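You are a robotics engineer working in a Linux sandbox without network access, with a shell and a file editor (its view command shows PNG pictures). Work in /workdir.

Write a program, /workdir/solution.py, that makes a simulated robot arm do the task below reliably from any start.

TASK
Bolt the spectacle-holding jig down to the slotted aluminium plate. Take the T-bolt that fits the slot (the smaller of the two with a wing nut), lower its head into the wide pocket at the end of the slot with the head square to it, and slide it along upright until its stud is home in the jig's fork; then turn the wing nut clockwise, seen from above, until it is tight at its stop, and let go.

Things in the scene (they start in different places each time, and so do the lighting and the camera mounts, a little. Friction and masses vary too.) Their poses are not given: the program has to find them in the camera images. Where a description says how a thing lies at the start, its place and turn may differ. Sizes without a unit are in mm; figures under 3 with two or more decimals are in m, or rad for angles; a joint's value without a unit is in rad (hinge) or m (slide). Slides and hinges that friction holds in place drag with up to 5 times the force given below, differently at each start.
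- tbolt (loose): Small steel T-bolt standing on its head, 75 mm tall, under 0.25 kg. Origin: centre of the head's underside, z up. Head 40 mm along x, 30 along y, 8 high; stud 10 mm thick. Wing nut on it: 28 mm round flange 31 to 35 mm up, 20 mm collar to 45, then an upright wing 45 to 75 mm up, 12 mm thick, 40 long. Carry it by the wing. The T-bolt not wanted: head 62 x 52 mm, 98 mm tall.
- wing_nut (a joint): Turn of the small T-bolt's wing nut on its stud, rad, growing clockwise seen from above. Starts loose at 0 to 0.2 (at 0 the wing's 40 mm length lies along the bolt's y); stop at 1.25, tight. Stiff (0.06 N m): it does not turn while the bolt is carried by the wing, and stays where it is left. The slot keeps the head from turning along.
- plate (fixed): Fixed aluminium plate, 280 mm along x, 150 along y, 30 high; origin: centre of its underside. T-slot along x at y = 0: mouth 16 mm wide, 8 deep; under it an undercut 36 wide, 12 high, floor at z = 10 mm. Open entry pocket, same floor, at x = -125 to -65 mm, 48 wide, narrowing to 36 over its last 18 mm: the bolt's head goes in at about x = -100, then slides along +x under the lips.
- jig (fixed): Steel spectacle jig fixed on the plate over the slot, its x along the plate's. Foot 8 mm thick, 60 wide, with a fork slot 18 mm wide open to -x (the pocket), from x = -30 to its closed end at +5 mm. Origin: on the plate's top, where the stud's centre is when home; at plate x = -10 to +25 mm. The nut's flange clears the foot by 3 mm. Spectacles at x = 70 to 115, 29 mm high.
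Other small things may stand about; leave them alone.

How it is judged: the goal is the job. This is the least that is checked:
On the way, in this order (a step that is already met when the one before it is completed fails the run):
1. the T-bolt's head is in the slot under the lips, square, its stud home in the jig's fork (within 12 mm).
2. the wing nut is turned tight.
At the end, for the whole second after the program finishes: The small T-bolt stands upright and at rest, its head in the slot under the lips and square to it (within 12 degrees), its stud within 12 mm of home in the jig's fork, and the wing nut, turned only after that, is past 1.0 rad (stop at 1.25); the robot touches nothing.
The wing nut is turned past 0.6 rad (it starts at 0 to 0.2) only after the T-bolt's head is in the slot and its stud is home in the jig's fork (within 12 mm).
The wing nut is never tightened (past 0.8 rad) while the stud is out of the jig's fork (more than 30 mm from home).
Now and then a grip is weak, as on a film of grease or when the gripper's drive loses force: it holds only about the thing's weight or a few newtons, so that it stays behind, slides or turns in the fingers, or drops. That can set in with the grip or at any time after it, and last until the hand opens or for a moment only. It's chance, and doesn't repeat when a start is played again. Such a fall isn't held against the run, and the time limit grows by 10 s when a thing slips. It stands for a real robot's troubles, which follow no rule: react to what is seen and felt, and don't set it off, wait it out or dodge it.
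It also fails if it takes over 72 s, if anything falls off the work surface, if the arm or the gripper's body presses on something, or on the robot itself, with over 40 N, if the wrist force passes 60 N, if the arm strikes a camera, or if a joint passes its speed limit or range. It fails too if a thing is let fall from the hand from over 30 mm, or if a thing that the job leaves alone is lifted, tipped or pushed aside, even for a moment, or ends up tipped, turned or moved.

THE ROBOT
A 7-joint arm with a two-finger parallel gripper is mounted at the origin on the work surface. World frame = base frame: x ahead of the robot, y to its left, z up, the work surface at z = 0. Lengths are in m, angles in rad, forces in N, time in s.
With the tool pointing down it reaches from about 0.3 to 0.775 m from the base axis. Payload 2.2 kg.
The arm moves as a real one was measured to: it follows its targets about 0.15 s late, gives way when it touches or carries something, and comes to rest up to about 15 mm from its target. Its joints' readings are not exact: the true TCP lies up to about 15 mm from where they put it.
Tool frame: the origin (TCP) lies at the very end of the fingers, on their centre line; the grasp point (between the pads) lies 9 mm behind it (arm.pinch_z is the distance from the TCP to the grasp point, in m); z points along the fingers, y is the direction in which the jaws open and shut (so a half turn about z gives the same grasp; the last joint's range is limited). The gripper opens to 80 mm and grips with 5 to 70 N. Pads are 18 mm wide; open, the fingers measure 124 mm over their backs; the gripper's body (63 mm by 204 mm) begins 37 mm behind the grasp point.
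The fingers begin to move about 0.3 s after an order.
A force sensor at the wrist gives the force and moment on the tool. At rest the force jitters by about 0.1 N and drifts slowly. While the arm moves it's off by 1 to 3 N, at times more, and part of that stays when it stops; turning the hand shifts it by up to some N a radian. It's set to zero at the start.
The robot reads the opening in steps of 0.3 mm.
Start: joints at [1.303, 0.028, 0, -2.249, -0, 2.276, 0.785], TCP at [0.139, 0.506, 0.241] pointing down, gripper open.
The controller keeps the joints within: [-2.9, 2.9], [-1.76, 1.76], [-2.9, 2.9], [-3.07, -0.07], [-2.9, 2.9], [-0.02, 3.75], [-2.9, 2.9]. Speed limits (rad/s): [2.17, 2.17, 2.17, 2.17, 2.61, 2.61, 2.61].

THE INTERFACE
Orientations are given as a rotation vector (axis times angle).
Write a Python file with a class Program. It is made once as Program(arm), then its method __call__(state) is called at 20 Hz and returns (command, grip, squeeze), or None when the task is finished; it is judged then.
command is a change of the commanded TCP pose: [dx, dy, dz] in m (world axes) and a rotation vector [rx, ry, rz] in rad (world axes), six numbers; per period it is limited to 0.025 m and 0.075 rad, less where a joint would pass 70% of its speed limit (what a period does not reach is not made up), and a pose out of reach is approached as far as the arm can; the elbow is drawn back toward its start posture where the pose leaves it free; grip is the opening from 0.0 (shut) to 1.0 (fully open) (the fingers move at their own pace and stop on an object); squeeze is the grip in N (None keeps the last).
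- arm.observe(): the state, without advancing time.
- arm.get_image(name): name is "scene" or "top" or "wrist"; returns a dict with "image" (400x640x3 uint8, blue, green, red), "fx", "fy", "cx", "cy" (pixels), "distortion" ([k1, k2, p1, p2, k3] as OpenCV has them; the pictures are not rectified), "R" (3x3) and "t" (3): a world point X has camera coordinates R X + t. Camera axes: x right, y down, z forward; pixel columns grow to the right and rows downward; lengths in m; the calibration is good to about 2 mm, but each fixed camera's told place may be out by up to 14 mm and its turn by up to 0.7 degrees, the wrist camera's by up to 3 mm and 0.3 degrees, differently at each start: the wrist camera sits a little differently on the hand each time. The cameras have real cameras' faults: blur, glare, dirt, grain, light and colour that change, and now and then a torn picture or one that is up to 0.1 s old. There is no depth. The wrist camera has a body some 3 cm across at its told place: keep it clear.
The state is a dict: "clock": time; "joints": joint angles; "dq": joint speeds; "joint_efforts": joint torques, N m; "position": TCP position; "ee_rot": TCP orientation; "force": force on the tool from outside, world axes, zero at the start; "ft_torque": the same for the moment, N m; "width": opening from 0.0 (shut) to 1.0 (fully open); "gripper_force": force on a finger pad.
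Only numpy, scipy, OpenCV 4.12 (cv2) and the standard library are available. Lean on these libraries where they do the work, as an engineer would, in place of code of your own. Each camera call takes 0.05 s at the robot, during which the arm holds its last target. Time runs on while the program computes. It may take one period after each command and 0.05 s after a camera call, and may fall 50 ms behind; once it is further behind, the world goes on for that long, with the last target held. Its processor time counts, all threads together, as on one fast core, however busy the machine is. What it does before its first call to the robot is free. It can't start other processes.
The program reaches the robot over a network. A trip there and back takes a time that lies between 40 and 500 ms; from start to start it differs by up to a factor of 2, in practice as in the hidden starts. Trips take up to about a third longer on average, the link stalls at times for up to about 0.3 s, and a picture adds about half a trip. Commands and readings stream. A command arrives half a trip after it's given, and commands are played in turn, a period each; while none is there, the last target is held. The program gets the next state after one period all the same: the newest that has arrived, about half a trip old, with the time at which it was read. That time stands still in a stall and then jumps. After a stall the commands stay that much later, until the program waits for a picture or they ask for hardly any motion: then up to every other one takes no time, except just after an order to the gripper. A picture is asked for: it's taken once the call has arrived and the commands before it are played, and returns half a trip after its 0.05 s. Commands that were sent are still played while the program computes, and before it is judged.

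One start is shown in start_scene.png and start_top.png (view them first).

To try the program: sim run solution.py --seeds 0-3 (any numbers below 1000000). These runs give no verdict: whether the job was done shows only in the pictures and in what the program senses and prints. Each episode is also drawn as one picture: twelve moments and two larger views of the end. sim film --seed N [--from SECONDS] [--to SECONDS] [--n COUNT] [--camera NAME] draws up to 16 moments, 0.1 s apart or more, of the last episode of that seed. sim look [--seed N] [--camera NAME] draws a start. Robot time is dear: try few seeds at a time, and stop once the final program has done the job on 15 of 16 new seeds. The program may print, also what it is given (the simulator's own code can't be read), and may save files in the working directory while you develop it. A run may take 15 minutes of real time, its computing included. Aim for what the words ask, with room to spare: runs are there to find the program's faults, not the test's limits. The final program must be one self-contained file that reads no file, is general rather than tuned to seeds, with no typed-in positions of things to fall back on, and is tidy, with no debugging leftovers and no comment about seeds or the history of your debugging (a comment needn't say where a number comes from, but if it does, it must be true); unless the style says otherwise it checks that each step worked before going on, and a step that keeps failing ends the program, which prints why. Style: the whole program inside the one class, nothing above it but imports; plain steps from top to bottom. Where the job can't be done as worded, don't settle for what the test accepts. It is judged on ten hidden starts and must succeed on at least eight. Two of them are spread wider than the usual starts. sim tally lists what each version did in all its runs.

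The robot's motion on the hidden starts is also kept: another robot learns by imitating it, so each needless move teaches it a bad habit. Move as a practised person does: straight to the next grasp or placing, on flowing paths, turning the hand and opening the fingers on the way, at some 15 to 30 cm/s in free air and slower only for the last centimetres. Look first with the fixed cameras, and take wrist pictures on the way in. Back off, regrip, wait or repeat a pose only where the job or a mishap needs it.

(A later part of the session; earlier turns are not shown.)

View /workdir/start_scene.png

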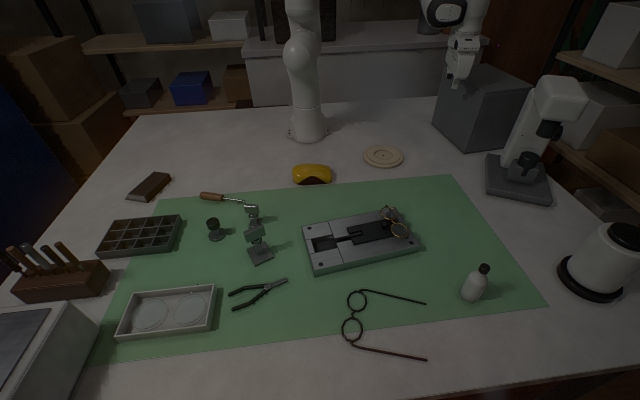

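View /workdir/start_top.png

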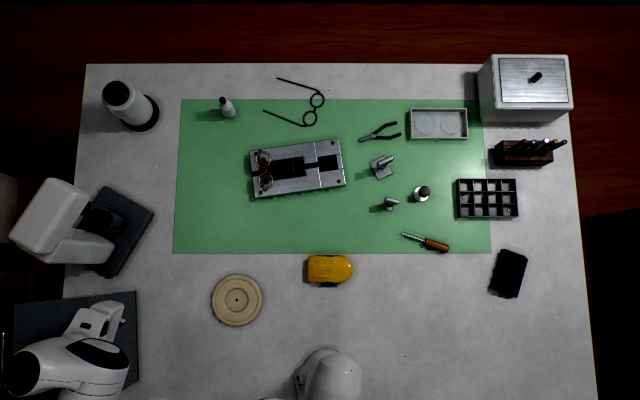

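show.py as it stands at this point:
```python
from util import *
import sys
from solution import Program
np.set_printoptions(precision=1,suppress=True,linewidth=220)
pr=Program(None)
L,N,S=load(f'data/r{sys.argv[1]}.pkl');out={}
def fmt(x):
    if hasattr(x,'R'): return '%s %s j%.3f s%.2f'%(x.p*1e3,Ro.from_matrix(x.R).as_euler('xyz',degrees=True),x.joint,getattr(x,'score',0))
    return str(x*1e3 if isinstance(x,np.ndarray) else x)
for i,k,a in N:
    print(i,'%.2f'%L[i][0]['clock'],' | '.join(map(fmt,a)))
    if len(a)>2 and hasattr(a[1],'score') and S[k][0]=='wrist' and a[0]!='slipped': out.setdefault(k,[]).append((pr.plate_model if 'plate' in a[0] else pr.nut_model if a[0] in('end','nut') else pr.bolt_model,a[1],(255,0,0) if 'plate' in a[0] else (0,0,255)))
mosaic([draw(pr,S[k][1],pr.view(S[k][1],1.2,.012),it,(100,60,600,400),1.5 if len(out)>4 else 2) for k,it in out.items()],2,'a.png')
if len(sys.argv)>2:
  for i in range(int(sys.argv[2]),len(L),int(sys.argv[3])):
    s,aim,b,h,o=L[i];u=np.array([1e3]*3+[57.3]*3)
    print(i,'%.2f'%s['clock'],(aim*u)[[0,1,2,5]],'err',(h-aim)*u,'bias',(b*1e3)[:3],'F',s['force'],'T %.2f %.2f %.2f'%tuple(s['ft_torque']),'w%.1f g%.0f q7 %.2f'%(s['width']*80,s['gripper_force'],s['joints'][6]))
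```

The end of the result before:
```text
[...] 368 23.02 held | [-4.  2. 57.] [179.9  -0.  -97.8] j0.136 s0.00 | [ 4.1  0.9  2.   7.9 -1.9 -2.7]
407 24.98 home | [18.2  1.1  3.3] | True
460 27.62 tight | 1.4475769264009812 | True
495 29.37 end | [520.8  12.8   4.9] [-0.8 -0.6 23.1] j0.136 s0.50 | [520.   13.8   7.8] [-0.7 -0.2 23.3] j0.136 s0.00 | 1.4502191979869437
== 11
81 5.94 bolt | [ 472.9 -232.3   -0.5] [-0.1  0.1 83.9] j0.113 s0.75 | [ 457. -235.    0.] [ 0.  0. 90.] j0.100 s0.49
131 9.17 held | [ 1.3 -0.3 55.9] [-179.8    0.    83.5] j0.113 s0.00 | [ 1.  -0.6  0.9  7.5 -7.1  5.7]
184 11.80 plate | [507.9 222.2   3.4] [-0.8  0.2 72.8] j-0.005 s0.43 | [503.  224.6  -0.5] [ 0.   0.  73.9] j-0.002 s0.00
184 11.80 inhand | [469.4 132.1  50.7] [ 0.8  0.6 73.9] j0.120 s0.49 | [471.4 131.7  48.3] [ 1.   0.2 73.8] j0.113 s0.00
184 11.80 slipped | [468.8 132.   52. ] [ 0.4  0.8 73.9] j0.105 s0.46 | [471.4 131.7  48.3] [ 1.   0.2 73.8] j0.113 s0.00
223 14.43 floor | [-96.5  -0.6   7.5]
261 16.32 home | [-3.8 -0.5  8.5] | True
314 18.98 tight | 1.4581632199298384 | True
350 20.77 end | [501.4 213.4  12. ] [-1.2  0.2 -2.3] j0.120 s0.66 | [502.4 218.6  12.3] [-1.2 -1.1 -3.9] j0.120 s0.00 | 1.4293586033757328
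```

```bash
cd /workdir; python3 show.py 1 168 2 | awk '$1>=168 && $1<245 && /err/'; echo;  python3 show.py 9 228 2 | awk '$1>=228 && $1<290 && /err/'; sim film --seed 1 --from 12.5 --to 15 --n 8
```

View /workdir/a1.png

```text
168 11.32 [583.4  77.8 106.3   9.2] err [-7.4  3.8 -2.4  0.6  0.   0.5] bias [ 1.6 -0.2  0.6] F [-0.3  0.1 -2.1] T -0.01 -0.03 0.01 w11.8 g50 q7 0.81
170 11.42 [585.7  74.7 103.1   8.4] err [-9.8  6.9  0.8  0.7 -0.1  1.4] bias [ 2.1 -0.3  0.6] F [-0.3  0.  -2.2] T -0.02 -0.02 0.00 w11.8 g50 q7 0.81
172 11.52 [585.9  74.4  96.4   8.3] err [-10.    7.1   7.5   0.7  -0.1   1.5] bias [ 2.7 -0.4  0.6] F [-0.3 -0.  -2.1] T -0.01 -0.03 0.00 w11.8 g50 q7 0.81
174 11.57 [586.   74.4  89.7   8.3] err [-10.    7.1  14.2   0.7  -0.1   1.5] bias [ 3.  -0.4  0.6] F [-0.3  0.  -2.3] T -0.01 -0.01 -0.02 w11.8 g50 q7 0.81
176 11.70 [586.   74.4  83.8   8.3] err [-9.5  6.4 20.5  0.6 -0.1  1.4] bias [ 3.6 -0.5  0.6] F [-1.   0.5 -2.7] T 0.06 0.03 0.00 w11.8 g50 q7 0.81
178 11.79 [586.   74.4  78.7   8.3] err [-7.6  3.6 26.2  0.5 -0.1  1.2] bias [ 4.  -0.5  0.6] F [-0.3  0.5 -1.8] T 0.02 -0.02 0.00 w11.8 g50 q7 0.81
180 11.90 [586.   74.4  74.5   8.3] err [-4.7 -0.3 28.8  0.3 -0.1  0.8] bias [ 4.  -0.5  0.6] F [-0.3 -0.1 -0.6] T -0.05 -0.05 0.00 w11.8 g50 q7 0.81
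182 11.99 [586.1  74.4  71.1   8.3] err [-3.8 -1.5 27.   0.2  0.2  0.7] bias [ 4.  -0.4  0.6] F [ 0.2 -0.9 -1.8] T -0.02 -0.07 -0.01 w11.8 g50 q7 0.81
184 12.12 [586.1  74.3  68.5   8.3] err [-3.3 -0.7 20.   0.1  0.9  0.8] bias [ 4.  -0.2  0.6] F [-0.2  0.5 -2.7] T 0.01 -0.05 0.00 w11.8 g50 q7 0.81
186 12.18 [586.1  74.3  66.9   8.3] err [-2.4 -0.2 17.  -0.   1.2  0.8] bias [ 4.1 -0.2  0.6] F [-0.5  0.3 -2.1] T 0.02 -0.06 0.01 w11.8 g50 q7 0.81
188 12.32 [586.1  74.3  66.3   8.3] err [-0.3 -0.  10.8 -0.1  1.5  0.8] bias [ 4.2 -0.2  0.6] F [-0.2 -0.1 -2.5] T 0.03 -0.10 -0.00 w11.8 g50 q7 0.81
190 12.41 [586.1  74.3  65.6   8.3] err [ 0.8 -0.2  8.2 -0.2  1.6  0.8] bias [ 4.1 -0.2  0.6] F [-0.4 -0.1 -1.8] T 0.01 -0.10 0.01 w11.8 g50 q7 0.81
192 12.51 [586.1  74.3  64.9   8.3] err [ 1.4 -0.4  5.8 -0.3  1.8  0.8] bias [ 4.  -0.2  0.6] F [-0.6  0.2 -1.5] T 0.02 -0.10 -0.01 w11.8 g50 q7 0.81
194 12.57 [586.1  74.3  64.2   8.3] err [ 1.5 -0.3  5.  -0.4  1.9  0.8] bias [ 3.9 -0.1  0.6] F [-0.2  0.1 -1.9] T 0.03 -0.10 0.02 w11.8 g50 q7 0.81
196 12.72 [585.   78.7  64.2   8.3] err [ 3.8 -4.5  4.  -0.5  1.8  0.9] bias [ 3.9 -0.1  0.6] F [-0.4  0.  -1.4] T 0.04 -0.10 0.00 w11.8 g50 q7 0.81
198 12.81 [583.   86.5  64.2   8.3] err [  6.2 -12.3   3.8  -0.6   1.7   0.9] bias [ 3.9 -0.1  0.6] F [-0.7  0.3 -0.3] T 0.04 -0.05 0.00 w11.8 g50 q7 0.81
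200 12.90 [581.1  94.2  64.2   8.3] err [  8.6 -20.1   3.7  -0.6   1.6   1. ] bias [ 3.9 -0.1  0.6] F [-0.6  0.3  0.5] T 0.03 0.02 -0.00 w11.8 g50 q7 0.81
202 13.01 [579.1 102.   64.1   8.3] err [ 11.1 -28.    3.7  -0.7   1.4   1. ] bias [ 3.9 -0.1  0.6] F [-1.1 -0.   1.5] T 0.04 0.08 0.01 w11.8 g50 q7 0.81
204 13.09 [577.2 109.7  64.1   8.3] err [ 13.4 -35.6   3.6  -0.7   1.3   1. ] bias [ 3.9 -0.1  0.6] F [-1.  -0.1  1.6] T -0.08 0.08 -0.01 w11.8 g50 q7 0.81
206 13.21 [575.2 117.5  64.1   8.3] err [ 15.4 -41.    3.6  -0.8   1.2   1.2] bias [ 3.9 -0.1  0.6] F [-0.  -1.5  2. ] T -0.26 -0.12 -0.00 w11.8 g50 q7 0.81
208 13.31 [573.3 125.2  64.    8.3] err [ 16.7 -42.1   3.6  -0.8   1.1   1.7] bias [ 3.9 -0.2  0.7] F [-3.6 -4.5  6.7] T -1.34 0.81 0.09 w11.8 g50 q7 0.81
210 13.40 [571.3 133.   64.    8.3] err [ 17.3 -46.7   3.8  -1.    1.1   1.8] bias [ 3.7 -0.6  1.1] F [-5.3 -8.8  9. ] T -2.02 1.20 0.11 w11.8 g50 q7 0.82
212 13.52 [569.4 140.7  64.    8.3] err [ 17.5 -50.5   4.1  -1.2   1.2   1.8] bias [ 3.5 -1.5  1.5] F [ -3.9 -14.    7.6] T -3.67 0.80 0.05 w11.8 g50 q7 0.83
214 13.61 [569.4 140.7  64.    8.3] err [ 16.6 -48.4   3.9  -1.4   1.2   1.5] bias [ 3.4 -2.2  2.1] F [ -8.3 -11.6  17.8] T -2.44 2.03 0.12 w11.8 g50 q7 0.84
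216 13.67 [569.4 140.7  64.    8.3] err [ 14.7 -42.3   3.9  -1.4   1.2   1.8] bias [ 3.2 -2.4  2.3] F [-7.  -8.1 10.8] T -1.78 1.88 0.09 w11.8 g50 q7 0.84
218 13.81 [569.4 140.7  64.    8.3] err [  9.2 -24.6   3.9  -1.5   1.3   1.9] bias [ 2.8 -2.9  2.8] F [-6.1 -6.7  8.4] T -1.44 1.42 -0.00 w11.8 g50 q7 0.87
220 13.91 [569.4 140.7  64.    8.3] err [  6.9 -15.5   4.   -1.6   1.3   1.9] bias [ 2.5 -3.2  3.2] F [-7.3 -6.8  9.1] T -1.55 1.71 -0.05 w11.8 g50 q7 0.89
222 14.02 [569.4 140.7  64.    8.3] err [ 5.1 -9.   4.  -1.6  1.3  1.9] bias [ 2.1 -3.5  3.6] F [-7.3 -5.7  8.4] T -1.32 1.71 -0.08 w11.8 g50 q7 0.90
224 14.10 [569.4 140.7  64.    8.3] err [ 4.7 -7.3  4.  -1.6  1.3  1.8] bias [ 1.9 -3.6  3.9] F [-7.2 -4.9  8.3] T -1.19 1.61 -0.07 w11.8 g50 q7 0.90
226 14.19 [569.4 140.7  64.    8.3] err [ 4.7 -7.2  4.  -1.5  1.3  1.7] bias [ 1.7 -3.7  4.1] F [ 1.4 -0.8  0.9] T -0.04 -0.26 0.01 w12.4 g0 q7 0.90
228 14.31 [569.4 140.7  65.5   8.3] err [ 5.  -5.3  2.5 -1.3  1.1  1.7] bias [ 1.5 -3.6  3.9] F [-0.4  0.   0. ] T 0.06 -0.07 -0.01 w21.6 g0 q7 0.90
230 14.41 [569.4 140.7  73.    8.3] err [ 4.9 -4.1 -5.  -1.2  1.1  1.7] bias [ 1.  -3.2  3.9] F [-0.5  0.3 -0. ] T 0.07 -0.07 0.01 w31.5 g0 q7 0.90
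232 14.51 [569.4 140.7  86.5   8.3] err [  4.9  -4.  -18.5  -1.2   1.1   1.6] bias [ 0.5 -2.8  3.9] F [-0.4  0.1 -0.2] T 0.06 -0.06 0.00 w35.3 g0 q7 0.90
234 14.60 [569.4 140.7 104.1   8.3] err [  4.8  -3.9 -36.2  -1.1   1.2   1.5] bias [ 0.1 -2.4  3.9] F [-0.4  0.1 -0.1] T 0.03 -0.05 0.01 w35.9 g0 q7 0.90
236 14.70 [569.4 140.7 118.7   8.3] err [  4.8  -3.9 -50.7  -1.1   1.2   1.5] bias [-0.4 -2.   3.9] F [-0.3  0.1 -0.1] T 0.04 -0.06 0.00 w35.9 g0 q7 0.90
238 14.81 [569.4 140.7 129.5   8.3] err [  5.1  -3.7 -61.4  -1.    1.1   1.4] bias [-0.9 -1.6  3.9] F [-0.3 -0.  -0.4] T 0.05 -0.06 -0.00 w35.9 g0 q7 0.90
240 14.90 [569.4 140.7 136.4   8.3] err [  5.9  -3.3 -66.2  -0.9   0.9   1.2] bias [-1.5 -1.3  3.9] F [-0.5 -0.4 -1.2] T 0.03 -0.02 -0.00 w35.9 g0 q7 0.90
242 14.97 [569.4 140.7 138.5   8.3] err [  8.   -2.5 -62.2  -0.7   0.4   1.1] bias [-2.  -1.1  3.9] F [-0.1 -0.1 -1.1] T 0.04 -0.05 -0.01 w35.9 g0 q7 0.90
244 15.10 [569.4 140.7 138.5   8.3] err [ 10.1  -1.4 -42.9  -0.3  -0.8   0.9] bias [-3.  -0.9  3.9] F [-0.5 -0.6 -0.3] T 0.04 -0.04 0.00 w35.9 g0 q7 0.90

228 14.57 [ 540.8 -102.1   62.9    1. ] err [-2.8  1.   5.2  0.1  0.2 -0.3] bias [ 0.2 -0.9  1.5] F [-0.  -0.2 -2.3] T 0.02 -0.03 0.00 w11.8 g50 q7 0.65
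230 14.67 [ 540.8 -102.1   62.2    1. ] err [-2.5  0.7  4.4  0.1  0.1 -0.3] bias [ 0.5 -1.   1.5] F [-0.3 -0.4 -2.4] T 0.02 -0.03 0.02 w11.8 g50 q7 0.65
232 14.81 [ 540.8 -102.1   61.5    1. ] err [-1.9  0.3  4.3  0.   0.1 -0.3] bias [ 0.8 -1.   1.5] F [-0.3 -0.4 -2.1] T 0.02 -0.03 0.01 w11.8 g50 q7 0.65
234 14.89 [ 540.8 -102.1   60.8    1. ] err [-1.6  0.2  4.6 -0.   0.1 -0.3] bias [ 0.9 -1.1  1.5] F [-0.3 -0.3 -2.1] T 0.02 -0.02 0.01 w11.8 g50 q7 0.65
236 14.96 [ 540.8 -102.1   60.1    1. ] err [-1.5  0.2  5.  -0.1  0.1 -0.2] bias [ 1.  -1.1  1.5] F [-0.2 -0.2 -2.3] T 0.02 -0.04 0.01 w11.8 g50 q7 0.65
238 15.10 [ 540.8 -102.1   59.4    1. ] err [-1.   0.   5.6 -0.2  0.1 -0.2] bias [ 1.2 -1.1  1.5] F [-0.9  0.2 -0.2] T 0.12 0.14 0.04 w11.8 g50 q7 0.65
240 15.18 [ 540.8 -102.1   58.7    1. ] err [-0.9 -0.   6.3 -0.2  0.1 -0.2] bias [ 1.2 -1.1  1.5] F [-0.8  0.   0.3] T 0.13 0.14 0.03 w11.8 g50 q7 0.65
242 15.31 [ 540.6 -100.7   58.3    1. ] err [-0.4 -1.6  6.6 -0.3  0.  -0.2] bias [ 1.3 -1.1  1.4] F [-0.8  0.1  0.6] T 0.14 0.16 0.01 w11.8 g50 q7 0.65
244 15.37 [539.5 -93.7  58.3   1. ] err [ 0.7 -8.5  6.7 -0.3  0.  -0.2] bias [ 1.3 -1.1  1.4] F [-1.   0.1  1.3] T 0.19 0.19 0.02 w11.8 g50 q7 0.65
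246 15.46 [538.4 -85.8  58.2   1. ] err [  2.  -16.4   6.7  -0.4   0.   -0.1] bias [ 1.3 -1.1  1.4] F [-1.2  0.1  1.7] T 0.22 0.23 0.03 w11.8 g50 q7 0.65
248 15.57 [537.2 -77.9  58.1   1. ] err [  3.3 -24.4   6.8  -0.4   0.   -0.1] bias [ 1.3 -1.1  1.4] F [-1.3  0.2  2.8] T 0.25 0.27 0.03 w11.8 g50 q7 0.65
250 15.70 [536. -70.  58.   1.] err [  4.6 -32.3   6.9  -0.4  -0.   -0.1] bias [ 1.3 -1.1  1.4] F [-1.5  0.3  3.5] T 0.28 0.33 0.02 w11.8 g50 q7 0.65
252 15.79 [534.8 -62.1  58.    1. ] err [  5.9 -40.    6.9  -0.5  -0.   -0. ] bias [ 1.3 -1.1  1.5] F [-1.5 -1.4  4.4] T -0.09 0.32 0.03 w11.8 g50 q7 0.65
254 15.91 [533.7 -54.2  57.9   1. ] err [  8.1 -44.8   7.1  -0.5  -0.1   0.3] bias [ 1.3 -1.1  1.5] F [-0.6 -2.7  3.6] T -0.27 0.08 0.01 w11.8 g50 q7 0.65
256 15.98 [532.5 -46.3  57.8   1. ] err [ 10.2 -47.8   7.1  -0.5  -0.2   0.8] bias [ 1.2 -1.1  1.6] F [-6.5 -6.4 10.6] T -1.72 1.67 0.11 w11.8 g50 q7 0.65
258 16.10 [531.3 -38.3  57.7   1. ] err [ 10.5 -53.2   7.3  -0.8  -0.1   1.2] bias [ 1.  -1.6  2.3] F [-6.5 -8.8 12. ] T -2.08 1.61 0.09 w11.8 g50 q7 0.65
260 16.21 [530.7 -34.4  57.7   1. ] err [  9.5 -53.    7.5  -0.8   0.1   1.5] bias [ 0.8 -2.4  2.8] F [ -5.2 -15.3  10.5] T -3.85 1.11 -0.01 w11.8 g50 q7 0.65
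262 16.29 [530.7 -34.4  57.7   1. ] err [  8.4 -47.6   7.4  -0.9   0.2   1.6] bias [ 0.5 -2.6  3. ] F [-8.3 -8.5  9.5] T -1.69 2.17 0.12 w11.8 g50 q7 0.66
264 16.39 [530.7 -34.4  57.7   1. ] err [  5.8 -35.9   7.3  -0.9   0.4   1.8] bias [ 0.2 -2.9  3.8] F [-8.  -6.6 14. ] T -1.65 2.13 -0.02 w11.8 g50 q7 0.68
266 16.49 [530.7 -34.4  57.7   1. ] err [  3.7 -25.4   7.3  -0.9   0.6   1.7] bias [-0.2 -3.1  4.3] F [-8.2 -6.7 11.2] T -1.43 1.97 -0.12 w11.8 g50 q7 0.70
268 16.60 [530.7 -34.4  57.7   1. ] err [  1.9 -16.3   7.3  -0.9   0.7   1.6] bias [-0.5 -3.4  4.8] F [-7.  -6.1 10.7] T -1.32 1.72 -0.17 w11.8 g50 q7 0.72
270 16.68 [530.7 -34.4  57.7   1. ] err [  1.1 -11.3   7.4  -0.9   0.8   1.5] bias [-0.7 -3.5  5.2] F [-6.9 -4.6  9.8] T -1.08 1.65 -0.17 w11.8 g50 q7 0.73
272 16.79 [530.7 -34.4  57.7   1. ] err [ 0.6 -8.6  7.3 -0.9  0.8  1.5] bias [-1.  -3.6  5.7] F [-6.4 -4.5  9.3] T -0.88 1.46 -0.16 w11.8 g50 q7 0.73
274 16.90 [530.7 -34.4  57.7   1. ] err [ 1.6 -8.1  7.2 -0.9  0.5  1.6] bias [-1.1 -3.6  5.9] F [-0.2 -0.9 -0. ] T 0.01 -0.08 0.02 w14.9 g0 q7 0.73
276 17.00 [530.7 -34.4  59.2   1. ] err [ 2.8 -5.8  4.5 -0.9  0.2  1.8] bias [-1.3 -3.3  5.6] F [-0.6 -0.4 -0.6] T 0.06 -0.05 0.01 w24.2 g0 q7 0.73
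278 17.09 [530.7 -34.4  66.7   1. ] err [ 3.  -4.7 -3.7 -0.9  0.2  1.9] bias [-1.5 -2.9  5.5] F [-0.4 -0.2 -0.4] T 0.08 -0.03 0.01 w32.8 g0 q7 0.73
280 17.21 [530.7 -34.4  80.2   1. ] err [  3.1  -4.7 -17.2  -0.9   0.1   1.9] bias [-1.9 -2.4  5.5] F [-0.4 -0.4 -0.1] T 0.06 -0.02 0.02 w35.6 g0 q7 0.73
282 17.31 [530.7 -34.4  98.3   1. ] err [  3.1  -4.8 -35.3  -0.9   0.1   1.9] bias [-2.2 -2.   5.5] F [-0.4 -0.5 -0.2] T 0.05 -0.03 0.02 w35.9 g0 q7 0.73
284 17.38 [530.7 -34.4 113.8   1. ] err [  3.1  -4.8 -50.9  -0.9   0.1   1.9] bias [-2.4 -1.6  5.5] F [-0.5 -0.4 -0.3] T 0.05 -0.03 0.01 w35.9 g0 q7 0.73
286 17.49 [530.7 -34.4 125.6   1. ] err [  3.1  -5.  -62.6  -0.9   0.1   1.9] bias [-2.7 -1.1  5.5] F [-0.3 -0.5  0. ] T 0.05 -0.03 0.02 w35.9 g0 q7 0.73
288 17.59 [530.7 -34.4 133.5   1. ] err [  3.2  -4.9 -70.3  -0.8   0.1   1.7] bias [-3.1 -0.6  5.5] F [-0.4 -0.5 -0.7] T 0.05 -0.00 0.01 w35.9 g0 q7 0.73
picture: /workdir/pics/part_0_1.png
```

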